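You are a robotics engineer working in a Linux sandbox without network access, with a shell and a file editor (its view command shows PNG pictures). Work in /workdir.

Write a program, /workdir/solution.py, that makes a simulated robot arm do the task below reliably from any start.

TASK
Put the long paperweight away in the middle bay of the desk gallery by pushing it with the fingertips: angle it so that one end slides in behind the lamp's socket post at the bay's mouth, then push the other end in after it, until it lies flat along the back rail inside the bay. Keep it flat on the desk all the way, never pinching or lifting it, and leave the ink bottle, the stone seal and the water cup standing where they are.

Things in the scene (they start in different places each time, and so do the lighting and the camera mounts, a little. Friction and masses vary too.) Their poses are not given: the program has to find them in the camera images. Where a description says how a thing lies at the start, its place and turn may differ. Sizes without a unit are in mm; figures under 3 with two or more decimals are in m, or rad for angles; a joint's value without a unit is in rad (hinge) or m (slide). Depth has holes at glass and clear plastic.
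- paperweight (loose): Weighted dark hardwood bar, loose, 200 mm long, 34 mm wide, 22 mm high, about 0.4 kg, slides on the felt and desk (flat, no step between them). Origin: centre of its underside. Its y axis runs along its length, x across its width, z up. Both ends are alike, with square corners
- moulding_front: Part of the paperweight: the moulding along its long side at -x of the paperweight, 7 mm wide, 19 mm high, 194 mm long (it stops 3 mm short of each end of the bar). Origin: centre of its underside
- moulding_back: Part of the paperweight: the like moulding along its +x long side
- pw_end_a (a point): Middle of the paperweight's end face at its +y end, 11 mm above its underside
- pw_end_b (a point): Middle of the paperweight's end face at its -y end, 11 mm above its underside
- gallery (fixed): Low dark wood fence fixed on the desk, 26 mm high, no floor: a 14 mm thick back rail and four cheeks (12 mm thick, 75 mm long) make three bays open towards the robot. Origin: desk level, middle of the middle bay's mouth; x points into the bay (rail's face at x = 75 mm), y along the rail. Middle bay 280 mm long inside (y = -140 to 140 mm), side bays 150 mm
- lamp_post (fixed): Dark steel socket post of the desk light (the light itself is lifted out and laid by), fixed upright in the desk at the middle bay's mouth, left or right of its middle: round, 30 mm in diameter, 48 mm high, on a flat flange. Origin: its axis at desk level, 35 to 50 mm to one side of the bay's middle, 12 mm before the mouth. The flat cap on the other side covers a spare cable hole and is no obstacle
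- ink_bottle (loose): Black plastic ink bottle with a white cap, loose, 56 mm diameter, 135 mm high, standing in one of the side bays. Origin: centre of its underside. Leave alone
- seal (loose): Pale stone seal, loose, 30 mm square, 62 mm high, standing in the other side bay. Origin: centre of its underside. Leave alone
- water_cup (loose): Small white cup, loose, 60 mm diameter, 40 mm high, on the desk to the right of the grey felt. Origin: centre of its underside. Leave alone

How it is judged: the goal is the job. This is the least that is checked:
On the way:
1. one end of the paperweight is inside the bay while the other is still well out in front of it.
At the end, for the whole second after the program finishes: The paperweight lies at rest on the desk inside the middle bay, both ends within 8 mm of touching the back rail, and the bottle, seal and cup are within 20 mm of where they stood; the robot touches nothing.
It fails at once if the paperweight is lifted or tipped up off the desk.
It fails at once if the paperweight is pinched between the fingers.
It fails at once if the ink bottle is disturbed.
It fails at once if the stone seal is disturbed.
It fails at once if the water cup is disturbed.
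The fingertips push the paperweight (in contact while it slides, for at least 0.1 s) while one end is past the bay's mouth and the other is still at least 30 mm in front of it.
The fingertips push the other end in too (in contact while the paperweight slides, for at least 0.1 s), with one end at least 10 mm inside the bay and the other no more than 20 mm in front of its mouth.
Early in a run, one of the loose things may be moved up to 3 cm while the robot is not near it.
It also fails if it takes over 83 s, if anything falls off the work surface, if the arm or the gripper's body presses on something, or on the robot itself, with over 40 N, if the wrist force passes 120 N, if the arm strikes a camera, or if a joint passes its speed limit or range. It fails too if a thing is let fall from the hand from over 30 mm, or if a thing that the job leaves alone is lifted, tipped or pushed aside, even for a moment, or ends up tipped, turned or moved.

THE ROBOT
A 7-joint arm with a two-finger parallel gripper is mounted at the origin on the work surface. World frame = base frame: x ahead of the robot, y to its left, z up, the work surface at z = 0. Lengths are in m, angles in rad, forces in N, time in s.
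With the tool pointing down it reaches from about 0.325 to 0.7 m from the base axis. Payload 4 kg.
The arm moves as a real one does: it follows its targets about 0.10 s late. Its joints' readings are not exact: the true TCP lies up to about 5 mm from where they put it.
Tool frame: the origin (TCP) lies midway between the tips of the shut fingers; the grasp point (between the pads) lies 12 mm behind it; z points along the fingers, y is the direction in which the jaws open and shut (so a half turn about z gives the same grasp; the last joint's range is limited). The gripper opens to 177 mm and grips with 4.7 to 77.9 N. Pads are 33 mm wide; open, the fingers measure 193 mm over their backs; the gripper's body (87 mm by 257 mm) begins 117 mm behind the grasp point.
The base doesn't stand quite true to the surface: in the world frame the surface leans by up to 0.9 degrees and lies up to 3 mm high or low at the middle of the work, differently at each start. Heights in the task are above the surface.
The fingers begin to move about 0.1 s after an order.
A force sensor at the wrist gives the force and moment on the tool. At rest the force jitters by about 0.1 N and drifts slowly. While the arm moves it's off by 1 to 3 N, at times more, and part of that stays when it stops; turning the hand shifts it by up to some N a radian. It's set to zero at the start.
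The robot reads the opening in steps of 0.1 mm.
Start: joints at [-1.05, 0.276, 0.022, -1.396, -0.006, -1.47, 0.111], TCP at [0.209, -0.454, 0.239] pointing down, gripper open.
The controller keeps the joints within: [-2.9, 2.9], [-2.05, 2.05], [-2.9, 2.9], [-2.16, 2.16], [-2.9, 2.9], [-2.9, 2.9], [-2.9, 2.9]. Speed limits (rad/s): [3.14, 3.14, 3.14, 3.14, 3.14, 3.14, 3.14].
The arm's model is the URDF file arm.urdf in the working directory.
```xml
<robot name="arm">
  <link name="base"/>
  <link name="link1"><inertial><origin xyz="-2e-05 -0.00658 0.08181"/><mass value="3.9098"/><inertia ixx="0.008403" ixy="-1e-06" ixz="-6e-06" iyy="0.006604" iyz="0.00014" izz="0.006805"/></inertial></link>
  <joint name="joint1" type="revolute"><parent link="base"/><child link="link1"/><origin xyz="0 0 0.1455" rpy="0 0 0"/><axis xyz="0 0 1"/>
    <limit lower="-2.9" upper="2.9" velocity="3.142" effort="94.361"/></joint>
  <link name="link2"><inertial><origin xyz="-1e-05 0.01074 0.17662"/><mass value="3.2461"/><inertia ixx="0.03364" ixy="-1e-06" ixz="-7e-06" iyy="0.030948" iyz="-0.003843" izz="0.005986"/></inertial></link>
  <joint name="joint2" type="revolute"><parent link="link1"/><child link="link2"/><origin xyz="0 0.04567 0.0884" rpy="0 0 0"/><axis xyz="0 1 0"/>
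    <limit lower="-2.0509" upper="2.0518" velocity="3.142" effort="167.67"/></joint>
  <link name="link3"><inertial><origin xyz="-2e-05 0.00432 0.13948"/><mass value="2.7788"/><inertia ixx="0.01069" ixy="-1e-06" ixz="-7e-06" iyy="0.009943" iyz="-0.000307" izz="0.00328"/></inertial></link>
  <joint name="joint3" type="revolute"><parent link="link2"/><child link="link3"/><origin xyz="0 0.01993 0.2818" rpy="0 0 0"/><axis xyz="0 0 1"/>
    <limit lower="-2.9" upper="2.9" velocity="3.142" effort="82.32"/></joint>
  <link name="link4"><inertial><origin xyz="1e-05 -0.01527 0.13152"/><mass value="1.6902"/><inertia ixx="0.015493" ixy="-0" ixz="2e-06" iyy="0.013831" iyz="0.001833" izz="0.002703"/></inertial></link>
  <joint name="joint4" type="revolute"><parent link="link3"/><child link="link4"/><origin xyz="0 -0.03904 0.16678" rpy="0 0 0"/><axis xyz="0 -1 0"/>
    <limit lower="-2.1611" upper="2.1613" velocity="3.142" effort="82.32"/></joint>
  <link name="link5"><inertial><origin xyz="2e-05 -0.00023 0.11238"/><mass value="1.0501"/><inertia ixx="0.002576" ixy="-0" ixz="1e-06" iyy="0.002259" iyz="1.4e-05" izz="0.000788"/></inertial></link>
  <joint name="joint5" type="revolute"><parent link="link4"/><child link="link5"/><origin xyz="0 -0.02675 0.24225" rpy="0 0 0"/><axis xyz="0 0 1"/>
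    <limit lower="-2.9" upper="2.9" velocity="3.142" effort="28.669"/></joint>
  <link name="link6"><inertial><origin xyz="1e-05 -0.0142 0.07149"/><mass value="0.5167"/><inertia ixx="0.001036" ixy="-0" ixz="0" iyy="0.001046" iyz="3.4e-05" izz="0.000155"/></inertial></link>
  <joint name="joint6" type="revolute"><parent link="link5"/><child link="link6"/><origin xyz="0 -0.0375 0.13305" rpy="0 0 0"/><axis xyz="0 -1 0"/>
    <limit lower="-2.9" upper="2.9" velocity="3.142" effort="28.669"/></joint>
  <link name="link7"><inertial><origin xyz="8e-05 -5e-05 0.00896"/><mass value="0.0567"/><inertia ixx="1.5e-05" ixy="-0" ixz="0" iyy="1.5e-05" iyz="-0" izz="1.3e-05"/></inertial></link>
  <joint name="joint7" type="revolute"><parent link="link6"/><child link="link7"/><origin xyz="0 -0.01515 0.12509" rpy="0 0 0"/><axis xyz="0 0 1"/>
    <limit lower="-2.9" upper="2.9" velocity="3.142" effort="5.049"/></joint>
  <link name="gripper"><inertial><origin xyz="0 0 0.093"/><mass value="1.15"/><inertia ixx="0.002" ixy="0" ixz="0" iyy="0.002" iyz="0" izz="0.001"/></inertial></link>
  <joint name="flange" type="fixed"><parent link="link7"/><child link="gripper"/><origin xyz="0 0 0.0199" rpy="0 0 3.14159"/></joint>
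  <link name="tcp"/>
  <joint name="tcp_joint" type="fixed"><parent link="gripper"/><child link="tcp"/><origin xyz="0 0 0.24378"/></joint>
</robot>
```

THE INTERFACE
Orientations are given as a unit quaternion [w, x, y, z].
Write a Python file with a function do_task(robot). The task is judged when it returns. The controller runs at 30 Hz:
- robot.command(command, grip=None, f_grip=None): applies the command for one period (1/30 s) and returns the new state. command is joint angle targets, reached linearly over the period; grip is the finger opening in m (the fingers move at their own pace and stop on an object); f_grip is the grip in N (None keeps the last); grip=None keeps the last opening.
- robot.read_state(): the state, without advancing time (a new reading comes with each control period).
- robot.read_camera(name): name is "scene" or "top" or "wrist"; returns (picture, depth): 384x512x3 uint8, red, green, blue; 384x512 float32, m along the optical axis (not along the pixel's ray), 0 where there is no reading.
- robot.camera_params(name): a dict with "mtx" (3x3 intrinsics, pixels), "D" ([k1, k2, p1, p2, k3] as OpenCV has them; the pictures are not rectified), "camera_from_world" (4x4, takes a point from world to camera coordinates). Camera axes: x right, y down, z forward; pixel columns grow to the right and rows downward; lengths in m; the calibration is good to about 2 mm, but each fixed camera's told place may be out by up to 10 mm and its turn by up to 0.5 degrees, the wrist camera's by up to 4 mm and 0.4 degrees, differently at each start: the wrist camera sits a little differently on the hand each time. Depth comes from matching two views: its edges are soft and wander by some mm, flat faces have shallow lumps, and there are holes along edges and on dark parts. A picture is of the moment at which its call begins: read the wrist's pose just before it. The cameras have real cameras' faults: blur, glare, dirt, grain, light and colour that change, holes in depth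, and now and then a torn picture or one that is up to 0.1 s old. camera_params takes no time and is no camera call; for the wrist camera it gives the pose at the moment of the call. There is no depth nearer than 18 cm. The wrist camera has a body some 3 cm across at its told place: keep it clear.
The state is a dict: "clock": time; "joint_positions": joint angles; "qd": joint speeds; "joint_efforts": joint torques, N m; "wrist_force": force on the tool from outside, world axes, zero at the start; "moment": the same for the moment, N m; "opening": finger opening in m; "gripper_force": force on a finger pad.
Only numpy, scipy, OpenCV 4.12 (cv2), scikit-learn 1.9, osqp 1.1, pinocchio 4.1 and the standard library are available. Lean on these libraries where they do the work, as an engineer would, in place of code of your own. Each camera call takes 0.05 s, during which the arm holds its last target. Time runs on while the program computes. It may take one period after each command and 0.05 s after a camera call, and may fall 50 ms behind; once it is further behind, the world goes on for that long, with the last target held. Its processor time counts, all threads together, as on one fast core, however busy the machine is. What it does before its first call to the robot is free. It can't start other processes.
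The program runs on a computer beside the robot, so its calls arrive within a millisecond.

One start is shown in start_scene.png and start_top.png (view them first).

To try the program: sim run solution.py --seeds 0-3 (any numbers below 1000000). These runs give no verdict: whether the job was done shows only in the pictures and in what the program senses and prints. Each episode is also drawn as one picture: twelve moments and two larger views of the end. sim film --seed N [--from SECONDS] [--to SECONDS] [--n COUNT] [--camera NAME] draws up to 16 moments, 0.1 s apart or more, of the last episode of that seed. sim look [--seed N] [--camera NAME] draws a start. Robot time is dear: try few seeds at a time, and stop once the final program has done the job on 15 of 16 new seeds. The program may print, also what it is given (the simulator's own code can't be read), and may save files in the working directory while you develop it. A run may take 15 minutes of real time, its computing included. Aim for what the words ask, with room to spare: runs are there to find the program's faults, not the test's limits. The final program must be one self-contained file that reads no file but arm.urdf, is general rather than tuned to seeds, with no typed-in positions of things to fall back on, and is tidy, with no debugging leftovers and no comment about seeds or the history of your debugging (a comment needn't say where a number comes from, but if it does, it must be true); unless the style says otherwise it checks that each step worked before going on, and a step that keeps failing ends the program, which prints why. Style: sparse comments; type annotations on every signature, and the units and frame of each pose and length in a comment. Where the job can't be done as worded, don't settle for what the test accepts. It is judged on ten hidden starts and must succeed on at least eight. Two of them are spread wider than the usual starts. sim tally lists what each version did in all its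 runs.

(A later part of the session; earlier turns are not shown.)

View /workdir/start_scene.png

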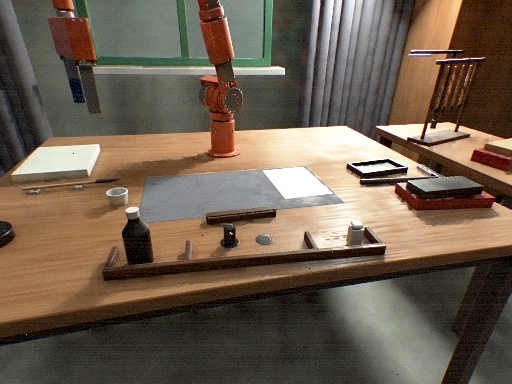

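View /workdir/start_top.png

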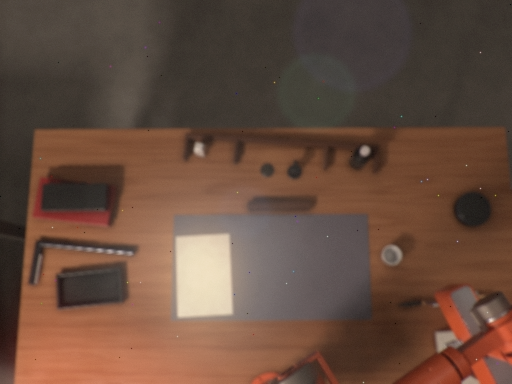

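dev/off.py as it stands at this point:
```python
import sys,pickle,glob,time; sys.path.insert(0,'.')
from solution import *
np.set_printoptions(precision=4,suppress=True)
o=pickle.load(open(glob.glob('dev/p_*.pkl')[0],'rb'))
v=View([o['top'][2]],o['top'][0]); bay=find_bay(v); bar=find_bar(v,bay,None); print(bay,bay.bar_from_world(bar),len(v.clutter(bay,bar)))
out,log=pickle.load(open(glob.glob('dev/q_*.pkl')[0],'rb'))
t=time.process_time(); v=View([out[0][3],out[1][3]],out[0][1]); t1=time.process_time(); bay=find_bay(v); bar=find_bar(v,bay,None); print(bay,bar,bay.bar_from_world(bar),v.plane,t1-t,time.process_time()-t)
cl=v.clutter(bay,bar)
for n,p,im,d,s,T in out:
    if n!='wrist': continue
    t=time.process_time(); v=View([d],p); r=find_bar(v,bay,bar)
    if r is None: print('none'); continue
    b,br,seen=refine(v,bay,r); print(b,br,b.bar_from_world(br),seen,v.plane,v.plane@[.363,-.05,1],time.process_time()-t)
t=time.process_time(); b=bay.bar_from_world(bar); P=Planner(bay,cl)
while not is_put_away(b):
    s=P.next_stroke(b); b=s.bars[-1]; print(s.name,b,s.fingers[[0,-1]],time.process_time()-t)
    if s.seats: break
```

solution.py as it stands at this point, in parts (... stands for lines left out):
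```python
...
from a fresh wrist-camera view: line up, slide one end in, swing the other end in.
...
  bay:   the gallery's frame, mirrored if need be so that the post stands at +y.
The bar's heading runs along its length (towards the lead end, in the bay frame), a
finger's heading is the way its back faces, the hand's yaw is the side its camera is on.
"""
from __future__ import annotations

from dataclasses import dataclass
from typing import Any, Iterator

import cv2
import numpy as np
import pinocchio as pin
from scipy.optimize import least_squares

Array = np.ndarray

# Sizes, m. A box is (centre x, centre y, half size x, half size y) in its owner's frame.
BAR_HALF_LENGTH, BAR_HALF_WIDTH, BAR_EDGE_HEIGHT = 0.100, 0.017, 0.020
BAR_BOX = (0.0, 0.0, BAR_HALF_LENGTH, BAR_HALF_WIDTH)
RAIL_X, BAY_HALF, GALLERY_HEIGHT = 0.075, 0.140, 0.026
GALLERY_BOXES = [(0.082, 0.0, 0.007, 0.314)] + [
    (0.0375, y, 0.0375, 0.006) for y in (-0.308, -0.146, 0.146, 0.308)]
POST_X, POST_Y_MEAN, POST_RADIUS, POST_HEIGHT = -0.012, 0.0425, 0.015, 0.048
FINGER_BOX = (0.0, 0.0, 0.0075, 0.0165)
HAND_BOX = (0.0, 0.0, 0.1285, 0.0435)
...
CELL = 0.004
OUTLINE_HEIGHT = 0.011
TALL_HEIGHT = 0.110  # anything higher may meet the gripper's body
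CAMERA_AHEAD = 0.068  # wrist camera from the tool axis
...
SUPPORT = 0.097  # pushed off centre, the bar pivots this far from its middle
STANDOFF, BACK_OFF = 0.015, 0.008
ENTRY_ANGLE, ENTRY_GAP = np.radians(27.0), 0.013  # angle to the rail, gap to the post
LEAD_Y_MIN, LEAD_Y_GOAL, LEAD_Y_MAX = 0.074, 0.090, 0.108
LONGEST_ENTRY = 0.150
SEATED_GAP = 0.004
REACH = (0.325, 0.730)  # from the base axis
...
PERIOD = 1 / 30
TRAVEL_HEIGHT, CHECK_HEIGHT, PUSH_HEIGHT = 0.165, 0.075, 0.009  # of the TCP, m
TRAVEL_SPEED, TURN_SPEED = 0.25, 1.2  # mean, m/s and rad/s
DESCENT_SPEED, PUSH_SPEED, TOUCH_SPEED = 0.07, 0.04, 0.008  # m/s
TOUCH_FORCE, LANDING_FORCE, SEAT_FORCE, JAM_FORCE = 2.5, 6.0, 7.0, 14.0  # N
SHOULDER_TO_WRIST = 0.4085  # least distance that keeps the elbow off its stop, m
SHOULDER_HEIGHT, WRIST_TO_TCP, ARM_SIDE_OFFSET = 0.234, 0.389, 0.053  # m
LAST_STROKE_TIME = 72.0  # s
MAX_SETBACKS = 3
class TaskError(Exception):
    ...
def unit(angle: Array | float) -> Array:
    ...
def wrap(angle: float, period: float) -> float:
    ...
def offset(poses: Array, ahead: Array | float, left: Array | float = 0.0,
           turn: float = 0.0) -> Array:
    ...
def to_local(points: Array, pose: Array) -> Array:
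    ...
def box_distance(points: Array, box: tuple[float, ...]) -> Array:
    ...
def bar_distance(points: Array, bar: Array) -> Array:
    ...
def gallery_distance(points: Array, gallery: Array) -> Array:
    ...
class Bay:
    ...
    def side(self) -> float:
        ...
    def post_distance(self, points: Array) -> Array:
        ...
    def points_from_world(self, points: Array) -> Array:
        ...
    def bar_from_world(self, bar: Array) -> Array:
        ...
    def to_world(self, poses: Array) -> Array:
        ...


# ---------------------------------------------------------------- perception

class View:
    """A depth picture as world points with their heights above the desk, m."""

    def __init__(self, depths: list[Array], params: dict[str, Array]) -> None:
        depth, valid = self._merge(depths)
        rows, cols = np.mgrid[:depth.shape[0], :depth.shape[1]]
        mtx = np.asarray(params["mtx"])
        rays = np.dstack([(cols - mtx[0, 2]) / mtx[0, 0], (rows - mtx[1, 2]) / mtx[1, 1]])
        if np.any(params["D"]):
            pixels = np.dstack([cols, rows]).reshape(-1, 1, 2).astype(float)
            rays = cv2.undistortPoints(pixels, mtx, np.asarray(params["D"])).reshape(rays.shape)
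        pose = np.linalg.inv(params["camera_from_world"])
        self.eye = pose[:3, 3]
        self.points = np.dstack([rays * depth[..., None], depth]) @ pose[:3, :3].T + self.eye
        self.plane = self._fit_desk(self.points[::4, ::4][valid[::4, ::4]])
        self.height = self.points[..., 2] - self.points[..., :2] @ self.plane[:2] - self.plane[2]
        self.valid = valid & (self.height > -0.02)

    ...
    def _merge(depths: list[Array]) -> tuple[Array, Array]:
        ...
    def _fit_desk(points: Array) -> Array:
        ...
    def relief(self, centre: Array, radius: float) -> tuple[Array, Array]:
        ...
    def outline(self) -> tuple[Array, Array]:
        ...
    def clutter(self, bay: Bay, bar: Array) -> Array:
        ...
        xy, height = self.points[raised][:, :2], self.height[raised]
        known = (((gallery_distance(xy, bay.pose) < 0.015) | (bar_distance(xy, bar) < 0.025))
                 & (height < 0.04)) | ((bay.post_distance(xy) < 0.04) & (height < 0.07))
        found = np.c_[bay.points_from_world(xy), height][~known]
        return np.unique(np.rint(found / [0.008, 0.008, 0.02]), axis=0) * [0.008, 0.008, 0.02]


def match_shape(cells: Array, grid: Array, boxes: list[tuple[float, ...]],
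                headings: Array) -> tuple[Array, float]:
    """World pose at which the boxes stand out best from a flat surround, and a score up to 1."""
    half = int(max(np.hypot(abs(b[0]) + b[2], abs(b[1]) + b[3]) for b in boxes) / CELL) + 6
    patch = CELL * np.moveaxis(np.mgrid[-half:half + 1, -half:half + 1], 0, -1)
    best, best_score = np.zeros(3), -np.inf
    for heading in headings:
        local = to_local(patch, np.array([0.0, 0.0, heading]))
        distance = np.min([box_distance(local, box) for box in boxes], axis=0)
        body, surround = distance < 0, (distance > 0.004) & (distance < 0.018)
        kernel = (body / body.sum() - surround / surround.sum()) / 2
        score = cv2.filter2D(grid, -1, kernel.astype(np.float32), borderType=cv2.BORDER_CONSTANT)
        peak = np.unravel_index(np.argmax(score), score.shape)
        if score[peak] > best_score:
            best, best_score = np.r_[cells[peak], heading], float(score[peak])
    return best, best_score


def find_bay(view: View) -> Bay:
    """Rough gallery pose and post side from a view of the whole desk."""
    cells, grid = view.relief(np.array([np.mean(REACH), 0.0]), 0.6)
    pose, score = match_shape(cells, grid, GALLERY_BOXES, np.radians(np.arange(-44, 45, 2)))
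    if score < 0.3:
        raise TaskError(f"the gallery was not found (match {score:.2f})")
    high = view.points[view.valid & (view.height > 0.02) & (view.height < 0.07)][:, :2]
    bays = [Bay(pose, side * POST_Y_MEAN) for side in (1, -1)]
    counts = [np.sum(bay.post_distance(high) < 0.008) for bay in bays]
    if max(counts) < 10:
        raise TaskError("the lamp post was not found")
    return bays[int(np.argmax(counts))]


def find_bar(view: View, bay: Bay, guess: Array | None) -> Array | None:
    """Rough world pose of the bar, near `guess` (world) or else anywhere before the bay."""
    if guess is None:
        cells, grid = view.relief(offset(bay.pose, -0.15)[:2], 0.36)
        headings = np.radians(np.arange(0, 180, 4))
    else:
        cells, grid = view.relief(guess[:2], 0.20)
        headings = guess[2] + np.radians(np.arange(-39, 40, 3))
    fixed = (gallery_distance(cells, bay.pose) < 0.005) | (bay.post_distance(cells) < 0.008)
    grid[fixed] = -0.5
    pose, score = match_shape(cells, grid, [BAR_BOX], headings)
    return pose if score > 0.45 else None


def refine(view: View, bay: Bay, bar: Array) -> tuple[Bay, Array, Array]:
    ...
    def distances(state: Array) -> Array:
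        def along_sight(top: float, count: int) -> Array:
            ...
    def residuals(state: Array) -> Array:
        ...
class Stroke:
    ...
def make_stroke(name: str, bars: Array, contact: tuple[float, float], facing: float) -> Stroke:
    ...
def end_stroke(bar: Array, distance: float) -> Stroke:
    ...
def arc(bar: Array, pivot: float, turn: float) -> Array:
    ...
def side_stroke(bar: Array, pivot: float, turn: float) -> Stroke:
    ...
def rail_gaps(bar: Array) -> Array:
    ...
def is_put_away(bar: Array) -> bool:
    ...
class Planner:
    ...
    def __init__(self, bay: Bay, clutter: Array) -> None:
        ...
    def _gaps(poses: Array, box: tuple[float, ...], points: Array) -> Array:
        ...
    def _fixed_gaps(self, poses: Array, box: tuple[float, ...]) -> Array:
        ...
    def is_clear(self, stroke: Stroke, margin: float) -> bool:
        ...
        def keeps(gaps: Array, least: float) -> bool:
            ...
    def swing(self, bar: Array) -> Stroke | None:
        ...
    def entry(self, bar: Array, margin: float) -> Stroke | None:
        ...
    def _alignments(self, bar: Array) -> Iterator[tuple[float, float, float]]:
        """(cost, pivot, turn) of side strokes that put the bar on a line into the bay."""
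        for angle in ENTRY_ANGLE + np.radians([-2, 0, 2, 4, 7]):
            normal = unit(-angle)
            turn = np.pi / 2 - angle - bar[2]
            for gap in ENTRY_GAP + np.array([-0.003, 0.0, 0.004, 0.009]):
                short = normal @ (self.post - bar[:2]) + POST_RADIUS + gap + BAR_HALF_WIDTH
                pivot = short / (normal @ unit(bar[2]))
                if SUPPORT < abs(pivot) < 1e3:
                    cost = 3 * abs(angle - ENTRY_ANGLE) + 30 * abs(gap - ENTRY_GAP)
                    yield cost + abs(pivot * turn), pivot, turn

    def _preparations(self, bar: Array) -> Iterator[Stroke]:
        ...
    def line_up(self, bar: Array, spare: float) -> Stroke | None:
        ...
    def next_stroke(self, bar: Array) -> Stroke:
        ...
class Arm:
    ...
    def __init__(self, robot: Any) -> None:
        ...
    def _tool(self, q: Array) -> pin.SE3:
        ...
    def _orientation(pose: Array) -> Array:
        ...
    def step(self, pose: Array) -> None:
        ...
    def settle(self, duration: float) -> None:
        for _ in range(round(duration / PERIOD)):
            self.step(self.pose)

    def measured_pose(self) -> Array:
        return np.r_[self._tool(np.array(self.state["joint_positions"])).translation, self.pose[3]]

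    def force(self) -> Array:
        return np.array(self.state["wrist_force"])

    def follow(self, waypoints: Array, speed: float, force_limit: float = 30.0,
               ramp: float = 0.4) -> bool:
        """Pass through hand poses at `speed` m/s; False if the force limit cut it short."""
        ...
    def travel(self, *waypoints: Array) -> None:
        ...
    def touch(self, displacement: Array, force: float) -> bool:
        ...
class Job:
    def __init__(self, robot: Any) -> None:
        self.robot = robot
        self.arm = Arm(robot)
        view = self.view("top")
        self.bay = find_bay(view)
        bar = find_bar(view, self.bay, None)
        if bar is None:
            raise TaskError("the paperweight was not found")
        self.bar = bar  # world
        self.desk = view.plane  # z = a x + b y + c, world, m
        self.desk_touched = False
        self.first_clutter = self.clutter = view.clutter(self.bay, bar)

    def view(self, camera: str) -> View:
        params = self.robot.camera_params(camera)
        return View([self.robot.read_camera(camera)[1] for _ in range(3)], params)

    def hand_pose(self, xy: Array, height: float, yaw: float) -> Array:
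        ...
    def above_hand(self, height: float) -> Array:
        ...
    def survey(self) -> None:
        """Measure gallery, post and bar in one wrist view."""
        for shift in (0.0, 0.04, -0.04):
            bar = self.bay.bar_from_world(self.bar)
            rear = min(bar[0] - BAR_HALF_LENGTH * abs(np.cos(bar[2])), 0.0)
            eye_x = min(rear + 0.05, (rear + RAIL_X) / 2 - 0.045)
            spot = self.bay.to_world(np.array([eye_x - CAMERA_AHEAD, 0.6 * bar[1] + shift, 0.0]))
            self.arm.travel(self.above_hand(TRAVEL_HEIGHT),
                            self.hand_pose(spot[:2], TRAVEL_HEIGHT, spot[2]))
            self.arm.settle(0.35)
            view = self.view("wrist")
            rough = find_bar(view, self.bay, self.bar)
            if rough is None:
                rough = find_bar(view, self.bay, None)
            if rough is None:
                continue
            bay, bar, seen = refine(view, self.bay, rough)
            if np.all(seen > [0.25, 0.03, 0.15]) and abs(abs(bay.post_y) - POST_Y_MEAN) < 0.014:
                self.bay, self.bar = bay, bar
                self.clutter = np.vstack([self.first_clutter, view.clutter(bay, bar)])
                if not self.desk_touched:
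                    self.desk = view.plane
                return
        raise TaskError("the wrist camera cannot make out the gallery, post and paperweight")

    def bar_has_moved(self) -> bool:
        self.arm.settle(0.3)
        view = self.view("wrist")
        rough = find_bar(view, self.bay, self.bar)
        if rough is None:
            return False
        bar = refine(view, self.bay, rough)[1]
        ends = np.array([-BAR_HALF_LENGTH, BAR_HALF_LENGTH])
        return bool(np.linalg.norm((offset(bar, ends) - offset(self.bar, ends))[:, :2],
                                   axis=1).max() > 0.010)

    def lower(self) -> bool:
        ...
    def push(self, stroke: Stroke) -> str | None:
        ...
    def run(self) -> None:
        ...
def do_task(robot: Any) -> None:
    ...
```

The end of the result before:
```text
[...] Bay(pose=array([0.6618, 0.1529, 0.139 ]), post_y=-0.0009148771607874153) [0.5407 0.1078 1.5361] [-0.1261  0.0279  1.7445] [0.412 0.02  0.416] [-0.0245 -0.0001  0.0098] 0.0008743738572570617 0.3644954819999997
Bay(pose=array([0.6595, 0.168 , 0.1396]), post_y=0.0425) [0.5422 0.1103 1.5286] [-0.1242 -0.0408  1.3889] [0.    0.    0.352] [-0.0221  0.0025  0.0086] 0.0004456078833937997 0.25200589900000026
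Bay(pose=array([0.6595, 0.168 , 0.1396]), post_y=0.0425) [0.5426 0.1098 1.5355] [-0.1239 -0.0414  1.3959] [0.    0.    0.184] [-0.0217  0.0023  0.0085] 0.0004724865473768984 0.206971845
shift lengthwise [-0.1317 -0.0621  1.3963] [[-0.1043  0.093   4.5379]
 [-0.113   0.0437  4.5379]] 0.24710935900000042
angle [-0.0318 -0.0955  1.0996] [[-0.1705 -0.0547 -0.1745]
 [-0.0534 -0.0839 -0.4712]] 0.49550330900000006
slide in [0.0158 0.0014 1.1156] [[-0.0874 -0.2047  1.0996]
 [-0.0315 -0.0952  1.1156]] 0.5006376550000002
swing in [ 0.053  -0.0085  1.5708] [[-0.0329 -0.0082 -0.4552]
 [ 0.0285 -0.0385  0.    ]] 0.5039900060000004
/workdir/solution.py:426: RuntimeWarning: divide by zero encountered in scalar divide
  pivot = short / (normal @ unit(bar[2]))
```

```bash
cd /workdir; cat > dev/ov.py <<'E'
import sys; sys.path.insert(0,'.')
from solution import *
def overlay(v,bay,bar,res=.0007):
    X,Y=np.mgrid[.13:-.30:-res,.36:-.36:-res]
    W=offset(bay.pose,X,Y)[...,:2]
    d=np.minimum(np.minimum(gallery_distance(W,bay.pose),bay.post_distance(W)),bar_distance(W,bar))
    im=np.full(X.shape+(3,),255,np.uint8); im[d<0]=(200,230,200)
    def put(p,c):
        l=to_local(p,bay.pose); i=np.rint(np.c_[(.13-l[:,0])/res,(.36-l[:,1])/res]).astype(int)
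        ok=(i>=0).all(1)&(i<X.shape).all(1); im[i[ok,0],i[ok,1]]=c
    put(v.points[v.valid&(v.height>.016)][:,:2],(160,160,160))
    put(v.points[v.valid&(v.height>.043)][:,:2],(255,0,0))
    xy,dr=v.outline(); put(xy,(0,0,255))
    return im
E
cat > dev/off2.py <<'E'
import sys,pickle,glob,time; sys.path.insert(0,'dev')
from ov import *
out,log=pickle.load(open(glob.glob('dev/q_*.pkl')[0],'rb'))
bay=Bay(np.array([.661,.1554,.1494]),.036); bar=np.array([.5415,.1104,1.53]); ims=[]
for n,p,im,d,s,T in [o for o in out if o[0]=='wrist'][1:4]:
    v=View([d],p); b,br,seen=refine(v,bay,bar); print(b,br,seen); ims.append(overlay(v,b,br))
cv2.imwrite('dev/n.png',np.vstack(ims))
E
python3 dev/off2.py
```

View /workdir/dev/n.png

```text
Bay(pose=array([0.66102243, 0.15539672, 0.1494285 ]), post_y=0.036045218801263115) [0.5414556  0.11036733 1.53029044] [0.94  0.08  0.452]
Bay(pose=array([0.66142677, 0.15439564, 0.14678806]), post_y=0.0358637387108362) [0.54209041 0.11004205 1.53680185] [0.408 0.1   0.46 ]
Bay(pose=array([0.66059578, 0.15252697, 0.14495724]), post_y=0.03660158609304193) [0.54068821 0.10780306 1.53613676] [0.412 0.076 0.416]
```

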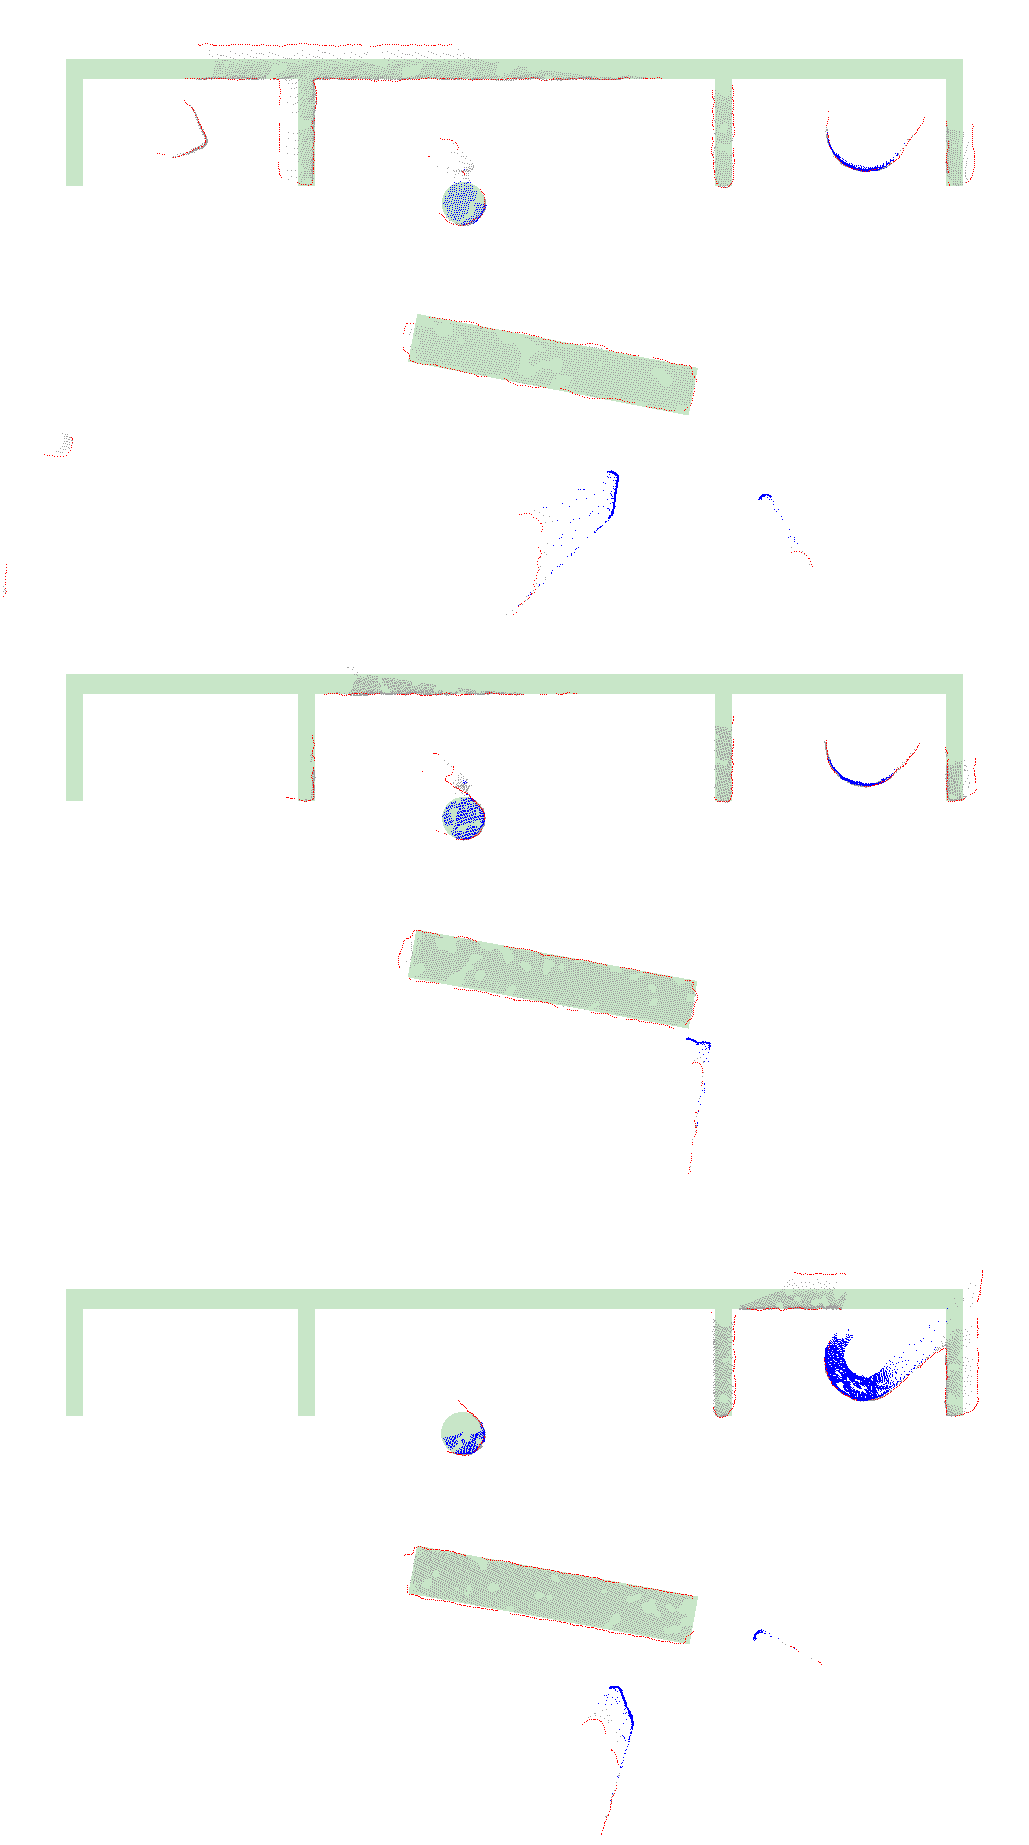

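```bash
cd /workdir; python3 - <<'E'
s=open('solution.py').read()
def rep(a,b):
    global s
    assert s.count(a)==1,a
    s=s.replace(a,b)
rep('''Array = np.ndarray
''','''Array = np.ndarray
cv2.setNumThreads(1)
''')
rep('''    def __init__(self, depths: list[Array], params: dict[str, Array]) -> None:
        depth, valid = self._merge(depths)
        rows, cols = np.mgrid[:depth.shape[0], :depth.shape[1]]
        mtx = np.asarray(params["mtx"])
''','''    def __init__(self, depths: list[Array], params: dict[str, Array], hidden: list[Array]) -> None:
        """`hidden` holds the corners (world, m) of convex robot parts to be left out."""
        depth, valid = self._merge(depths)
        rows, cols = np.mgrid[:depth.shape[0], :depth.shape[1]]
        mtx = np.asarray(params["mtx"])
        for corners in hidden:
            seen = np.c_[corners, np.ones(len(corners))] @ (mtx @ params["camera_from_world"][:3]).T
            hull = cv2.convexHull((seen[:, :2] / seen[:, 2:]).astype(np.int32))
            valid &= cv2.fillConvexPoly(np.zeros(depth.shape, np.uint8), hull, 1) == 0
''')
rep('''def match_shape(cells: Array, grid: Array, boxes: list[tuple[float, ...]],
                headings: Array) -> tuple[Array, float]:
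    """World pose at which the boxes stand out best from a flat surround, and a score up to 1."""
''','''def match_shape(cells: Array, grid: Array, boxes: list[tuple[float, ...]],
                headings: Array, within: float = np.inf) -> tuple[Array, float]:
    """World pose at which the boxes stand out best from a flat surround, and a score up to 1.

    Only places `within` so many m of the grid's centre count.
    """
    too_far = np.linalg.norm(cells - cells.mean(axis=(0, 1)), axis=-1) > within
''')
rep('''        peak = np.unravel''','''        score[too_far] = -1
        peak = np.unravel''')
a=s.index('def find_bay'); b=s.index('def find_bar')
s=s[:a]+'''def find_bay(view: View, guess: Array | None) -> Bay | None:
    """Rough gallery and post, near the pose `guess` (world) or else anywhere in reach."""
    if guess is None:
        cells, grid = view.relief(np.array([np.mean(REACH), 0.0]), 0.6)
        pose, score = match_shape(cells, grid, GALLERY_BOXES, np.radians(np.arange(-44, 45, 2)))
    else:
        cells, grid = view.relief(guess[:2], 0.34)
        headings = guess[2] + np.radians([-2, -1, 0, 1, 2])
        pose, score = match_shape(cells, grid, GALLERY_BOXES, headings, within=0.035)
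    high = to_local(view.points[view.valid & (view.height > 0.028)][:, :2], pose)
    sides = [high[np.linalg.norm(high - [POST_X, side * POST_Y_MEAN], axis=1) < 0.028, 1]
             for side in (1, -1)]
    post = max(sides, key=len)
    return Bay(pose, float(np.median(post))) if score > 0.2 and len(post) >= 6 else None


'''+s[b:]
rep('''                pivot = short / (normal @ unit(bar[2]))
                if SUPPORT < abs(pivot) < 1e3:''','''                turn = turn or 1e-6
                pivot = short / np.sin(-turn)
                if abs(pivot) > SUPPORT:''')
rep('''            turn = np.pi / 2 - angle - bar[2]
''','''            turn = (np.pi / 2 - angle - bar[2]) or 1e-6
''')
rep('''                turn = turn or 1e-6
''','')
rep('np.sin(-turn)','np.sin(turn)')
rep('''    def force(self)''','''    def hand_corners(self) -> list[Array]:
        """Corners (world, m) of roomy boxes round the shut fingers and the gripper's body."""
        tool = self._tool(np.array(self.state["joint_positions"]))
        return [np.array(list(product((-x, x), (-y, y), z))) @ tool.rotation.T + tool.translation
                for x, y, z in ((0.024, 0.018, (0.004, -0.13)), (0.048, 0.135, (-0.12, -0.13)))]

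    def force(self)''')
rep('from typing','from itertools import product\nfrom typing')
rep('''        view = self.view("top")
        self.bay = find_bay(view)
        bar = find_bar(view, self.bay, None)
        if bar is None:
            raise TaskError("the paperweight was not found")
        self.bar = bar  # world
''','''        view, self.bay, self.bar = self.overview()  # bar pose: world
''')
rep('view.clutter(self.bay, bar)\n','view.clutter(self.bay, self.bar)\n')
rep('''        return View([self.robot.read_camera(camera)[1] for _ in range(3)], params)
''','''        depths = [self.robot.read_camera(camera)[1] for _ in range(3)]
        return View(depths, params, self.arm.hand_corners() if camera == "wrist" else [])

    def overview(self) -> tuple[View, Bay, Array]:
        """Rough gallery and bar pose (world) from a fixed camera."""
        for camera in ("top", "top", "scene"):
            view = self.view(camera)
            bay = find_bay(view, None)
            bar = find_bar(view, bay, None) if bay else None
            if bar is not None:
                return view, bay, bar
        raise TaskError("the fixed cameras do not show the gallery, post and paperweight")
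''')
rep('''            rough = find_bar(view, self.bay, self.bar)
            if rough is None:
                rough = find_bar(view, self.bay, None)
            if rough is None:
                continue
            bay, bar, seen = refine(view, self.bay, rough)
''','''            bay = find_bay(view, self.bay.pose) or self.bay
            rough = find_bar(view, bay, self.bar)
            if rough is None:
                rough = find_bar(view, bay, None)
            if rough is None:
                continue
            bay, bar, seen = refine(view, bay, rough)
''')
open('solution.py','w').write(s)
E
sed -i 's/find_bay(v)/find_bay(v,None)/g; s/o\[.top.\]\[0\])/o["top"][0],[])/; s/out\[0\]\[1\])/out[0][1],[])/; s/View(\[d\],p); r=find_bar(v,bay,bar)/View([d],p,[]); b0=find_bay(v,bay.pose) or bay; print("  rough",b0); r=find_bar(v,b0,bar)/; s/refine(v,bay,r)/refine(v,b0,r)/' dev/off.py
OMP_NUM_THREADS=1 python3 dev/off.py
cat > dev/plan.py <<'E'
import sys,time; sys.path.insert(0,'.')
from solution import *
from collections import Counter
rng=np.random.default_rng(0); C=Counter(); tm=0
for i in range(250):
    bay=Bay(np.array([rng.uniform(.58,.67),rng.uniform(-.1,.17),rng.uniform(-.25,.25)]),rng.choice([-1,1])*rng.uniform(.035,.05))
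    b=np.array([rng.uniform(-.23,-.08),rng.uniform(-.17,.17),np.pi/2+rng.uniform(-.6,.6)]); b0=b.copy()
    ys=rng.choice([-1,1])*.235
    cl=np.array([[.035+.015*np.cos(a),ys+.015*np.sin(a),.135] for a in np.arange(0,6.3,.5)])
    P=Planner(bay,cl)
    if P._fixed_gaps(b[None],BAR_BOX)[0]<.015 or np.hypot(*bay.to_world(b)[:2])<.39: continue
    seq=[]
    try:
        for k in range(9):
            t=time.process_time(); s=P.next_stroke(b); tm=max(tm,time.process_time()-t); seq.append(s.name[:5]); b=s.bars[-1]+rng.normal(0,[.002,.002,.015])
            if s.seats: break
    except TaskError: seq.append('FAIL'); print(b0.round(3),b.round(3),bay,seq)
    C[' '.join(seq)]+=1
for k,v in C.most_common(): print(v,k)
print(tm)
E
OMP_NUM_THREADS=1 python3 dev/plan.py
```

```text
Bay(pose=array([ 0.5995, -0.016 , -0.1396]), post_y=0.04990651713048512) [-0.1386  0.0339  1.6755] 1323
Bay(pose=array([0.6595, 0.168 , 0.1396]), post_y=0.03459772133553271) [0.539  0.1231 1.5359] [-0.1256 -0.0277  1.3963] [-0.0152  0.0069  0.0042] 0.11872838800000007 1.1447660270000002
  rough Bay(pose=array([0.6635, 0.156 , 0.1396]), post_y=0.03266488797963413)
Bay(pose=array([0.6611, 0.1552, 0.1489]), post_y=0.03570078810065746) [0.5419 0.1104 1.5374] [-0.1245 -0.0266  1.3885] [0.92  0.088 0.428] [-0.0231  0.0016  0.0085] 8.135333120495858e-06 0.35925316400000007
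  rough Bay(pose=array([0.6635, 0.156 , 0.1396]), post_y=0.03366212023252553)
Bay(pose=array([0.661 , 0.1554, 0.1494]), post_y=0.03603791376335643) [0.5415 0.1104 1.5303] [-0.1249 -0.0267  1.3809] [0.94  0.08  0.452] [-0.0229  0.0016  0.0084] -1.6582377373989057e-05 0.3476737230000002
  rough Bay(pose=array([0.6635, 0.156 , 0.1396]), post_y=0.030862509028853694)
Bay(pose=array([0.6614, 0.1544, 0.1468]), post_y=0.03585508433958107) [0.5421 0.11   1.5368] [-0.1245 -0.0264  1.39  ] [0.408 0.1   0.46 ] [-0.0239  0.0013  0.0094] 0.0006499256233673568 0.3443099900000002
  rough Bay(pose=array([0.6595, 0.168 , 0.1396]), post_y=0.03459772133553271)
Bay(pose=array([0.6606, 0.1525, 0.145 ]), post_y=0.03659852343034169) [0.5407 0.1078 1.5361] [-0.1251 -0.0269  1.3912] [0.412 0.076 0.416] [-0.0245 -0.0001  0.0098] 0.0008743738572570617 0.37792786300000003
  rough Bay(pose=array([0.6595, 0.168 , 0.1396]), post_y=0.03459772133553271)
Bay(pose=array([0.6595, 0.168 , 0.1396]), post_y=0.03459772133553271) [0.5422 0.1103 1.5286] [-0.1242 -0.0408  1.3889] [0.    0.    0.352] [-0.0221  0.0025  0.0086] 0.0004456078833937997 0.3495535270000003
  rough Bay(pose=array([0.6595, 0.168 , 0.1396]), post_y=0.03459772133553271)
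Bay(pose=array([0.6595, 0.168 , 0.1396]), post_y=0.03459772133553271) [0.5426 0.1098 1.5355] [-0.1239 -0.0414  1.3959] [0.    0.    0.184] [-0.0217  0.0023  0.0085] 0.0004724865473768984 0.27184796600000016
shift lengthwise [-0.1343 -0.0769  1.3963] [[-0.1043  0.093   4.5379]
 [-0.1156  0.029   4.5379]] 0.21705431899999983
angle [-0.0352 -0.1101  1.0996] [[-0.1731 -0.0695 -0.1745]
 [-0.0568 -0.0984 -0.4712]] 0.4348223290000002
slide in [0.0174 0.0011 1.1354] [[-0.0908 -0.2192  1.0996]
 [-0.0279 -0.0964  1.1354]] 0.44021406400000007
swing in [ 0.053  -0.0079  1.5708] [[-0.0311 -0.0094 -0.4354]
 [ 0.0285 -0.0379  0.    ]] 0.4436297849999997
[-0.172  0.169  2.148] [-0.172  0.169  2.148] Bay(pose=array([ 0.58254877, -0.06644352,  0.08531221]), post_y=np.float64(0.04423077667221881)) ['FAIL']
[-0.15   0.107  2.167] [-0.15   0.107  2.167] Bay(pose=array([ 0.6324988 , -0.08914108,  0.10574341]), post_y=np.float64(0.04738935833255599)) ['FAIL']
[-0.205  0.13   1.918] [-0.205  0.13   1.918] Bay(pose=array([ 0.60969062,  0.154793  , -0.15035083]), post_y=np.float64(-0.035360198010070246)) ['FAIL']
[-0.206  0.12   1.957] [-0.206  0.12   1.957] Bay(pose=array([ 0.62678498,  0.01521471, -0.22969122]), post_y=np.float64(-0.0491753697245694)) ['FAIL']
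[-0.116  0.065  2.066] [-0.116  0.065  2.066] Bay(pose=array([0.61521644, 0.02603155, 0.1620009 ]), post_y=np.float64(-0.047554156046436064)) ['FAIL']
[-0.113  0.132  1.729] [-0.113  0.132  1.729] Bay(pose=array([0.64448619, 0.16473715, 0.03727832]), post_y=np.float64(0.04755570547580006)) ['FAIL']
[-0.145  0.165  1.484] [-0.145  0.165  1.484] Bay(pose=array([0.60728809, 0.0473522 , 0.05617087]), post_y=np.float64(0.040742570133467826)) ['FAIL']
[-0.168  0.134  2.003] [-0.168  0.134  2.003] Bay(pose=array([ 0.65504706,  0.10632312, -0.12842558]), post_y=np.float64(0.044873796174369665)) ['FAIL']
[-0.101  0.152  1.75 ] [-0.101  0.152  1.75 ] Bay(pose=array([0.66606663, 0.14021661, 0.22371949]), post_y=np.float64(-0.04751973600458846)) ['FAIL']
[-0.179  0.142  1.826] [-0.179  0.142  1.826] Bay(pose=array([ 0.61316789,  0.05846086, -0.17105895]), post_y=np.float64(0.04583329983990492)) ['FAIL']
[-0.092  0.064  1.777] [-0.092  0.064  1.777] Bay(pose=array([0.60873668, 0.00237847, 0.19971569]), post_y=np.float64(-0.04107126497092568)) ['FAIL']
[-0.082  0.035  2.06 ] [-0.082  0.035  2.06 ] Bay(pose=array([ 0.63191835, -0.08813473,  0.13796917]), post_y=np.float64(0.04928011093354788)) ['FAIL']
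[-0.09   0.093  1.754] [-0.09   0.093  1.754] Bay(pose=array([ 0.58406603,  0.16357079, -0.02260536]), post_y=np.float64(-0.03751746628251082)) ['FAIL']
[-0.081  0.098  1.778] [-0.081  0.098  1.778] Bay(pose=array([0.6645698 , 0.02380037, 0.10211048]), post_y=np.float64(-0.0374634387196218)) ['FAIL']
[-0.145  0.168  1.68 ] [-0.145  0.168  1.68 ] Bay(pose=array([ 0.59768865,  0.08262574, -0.22239957]), post_y=np.float64(0.0465520736312641)) ['FAIL']
[-0.087  0.064  1.702] [-0.087  0.064  1.702] Bay(pose=array([ 0.61783895, -0.02007748,  0.06675589]), post_y=np.float64(0.04111940800752404)) ['FAIL']
[-0.111  0.146  1.809] [-0.111  0.146  1.809] Bay(pose=array([0.61104908, 0.00329691, 0.13951531]), post_y=np.float64(0.04403500308373162)) ['FAIL']
[-0.081 -0.14   1.604] [-0.081 -0.14   1.604] Bay(pose=array([ 0.61190462,  0.15957473, -0.19990347]), post_y=np.float64(-0.03962849776434305)) ['FAIL']
[-0.092 -0.162  2.135] [-0.092 -0.162  2.135] Bay(pose=array([0.61978911, 0.04908286, 0.00188305]), post_y=np.float64(-0.04198190163578049)) ['FAIL']
[-0.142  0.108  2.151] [-0.142  0.108  2.151] Bay(pose=array([ 0.63738167, -0.01251016,  0.07335459]), post_y=np.float64(0.04003955890897837)) ['FAIL']
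[-0.163  0.127  2.083] [-0.163  0.127  2.083] Bay(pose=array([ 0.64355446, -0.02809683,  0.02504199]), post_y=np.float64(0.0455342137298467)) ['FAIL']
[-0.12   0.155  1.936] [-0.12   0.155  1.936] Bay(pose=array([ 0.60198902, -0.03263312,  0.13560952]), post_y=np.float64(-0.04158208656960561)) ['FAIL']
[-0.223  0.16   2.166] [-0.223  0.16   2.166] Bay(pose=array([ 0.61601665, -0.01135395, -0.21891347]), post_y=np.float64(0.04405662388855334)) ['FAIL']
[-0.131  0.044  2.026] [-0.131  0.044  2.026] Bay(pose=array([ 0.58003043,  0.00415369, -0.08411956]), post_y=np.float64(-0.048586248755087)) ['FAIL']
[-0.097  0.082  1.909] [-0.097  0.082  1.909] Bay(pose=array([ 0.63931956, -0.06073332, -0.15426538]), post_y=np.float64(-0.04749408181347104)) ['FAIL']
77 shift angle slide swing
45 angle slide swing
44 angle shift slide swing
39 angle angle slide swing
25 FAIL
3 angle shift angle slide swing
2 angle angle shift slide swing
1 angle angle angle slide swing
2.3956897779999977
```

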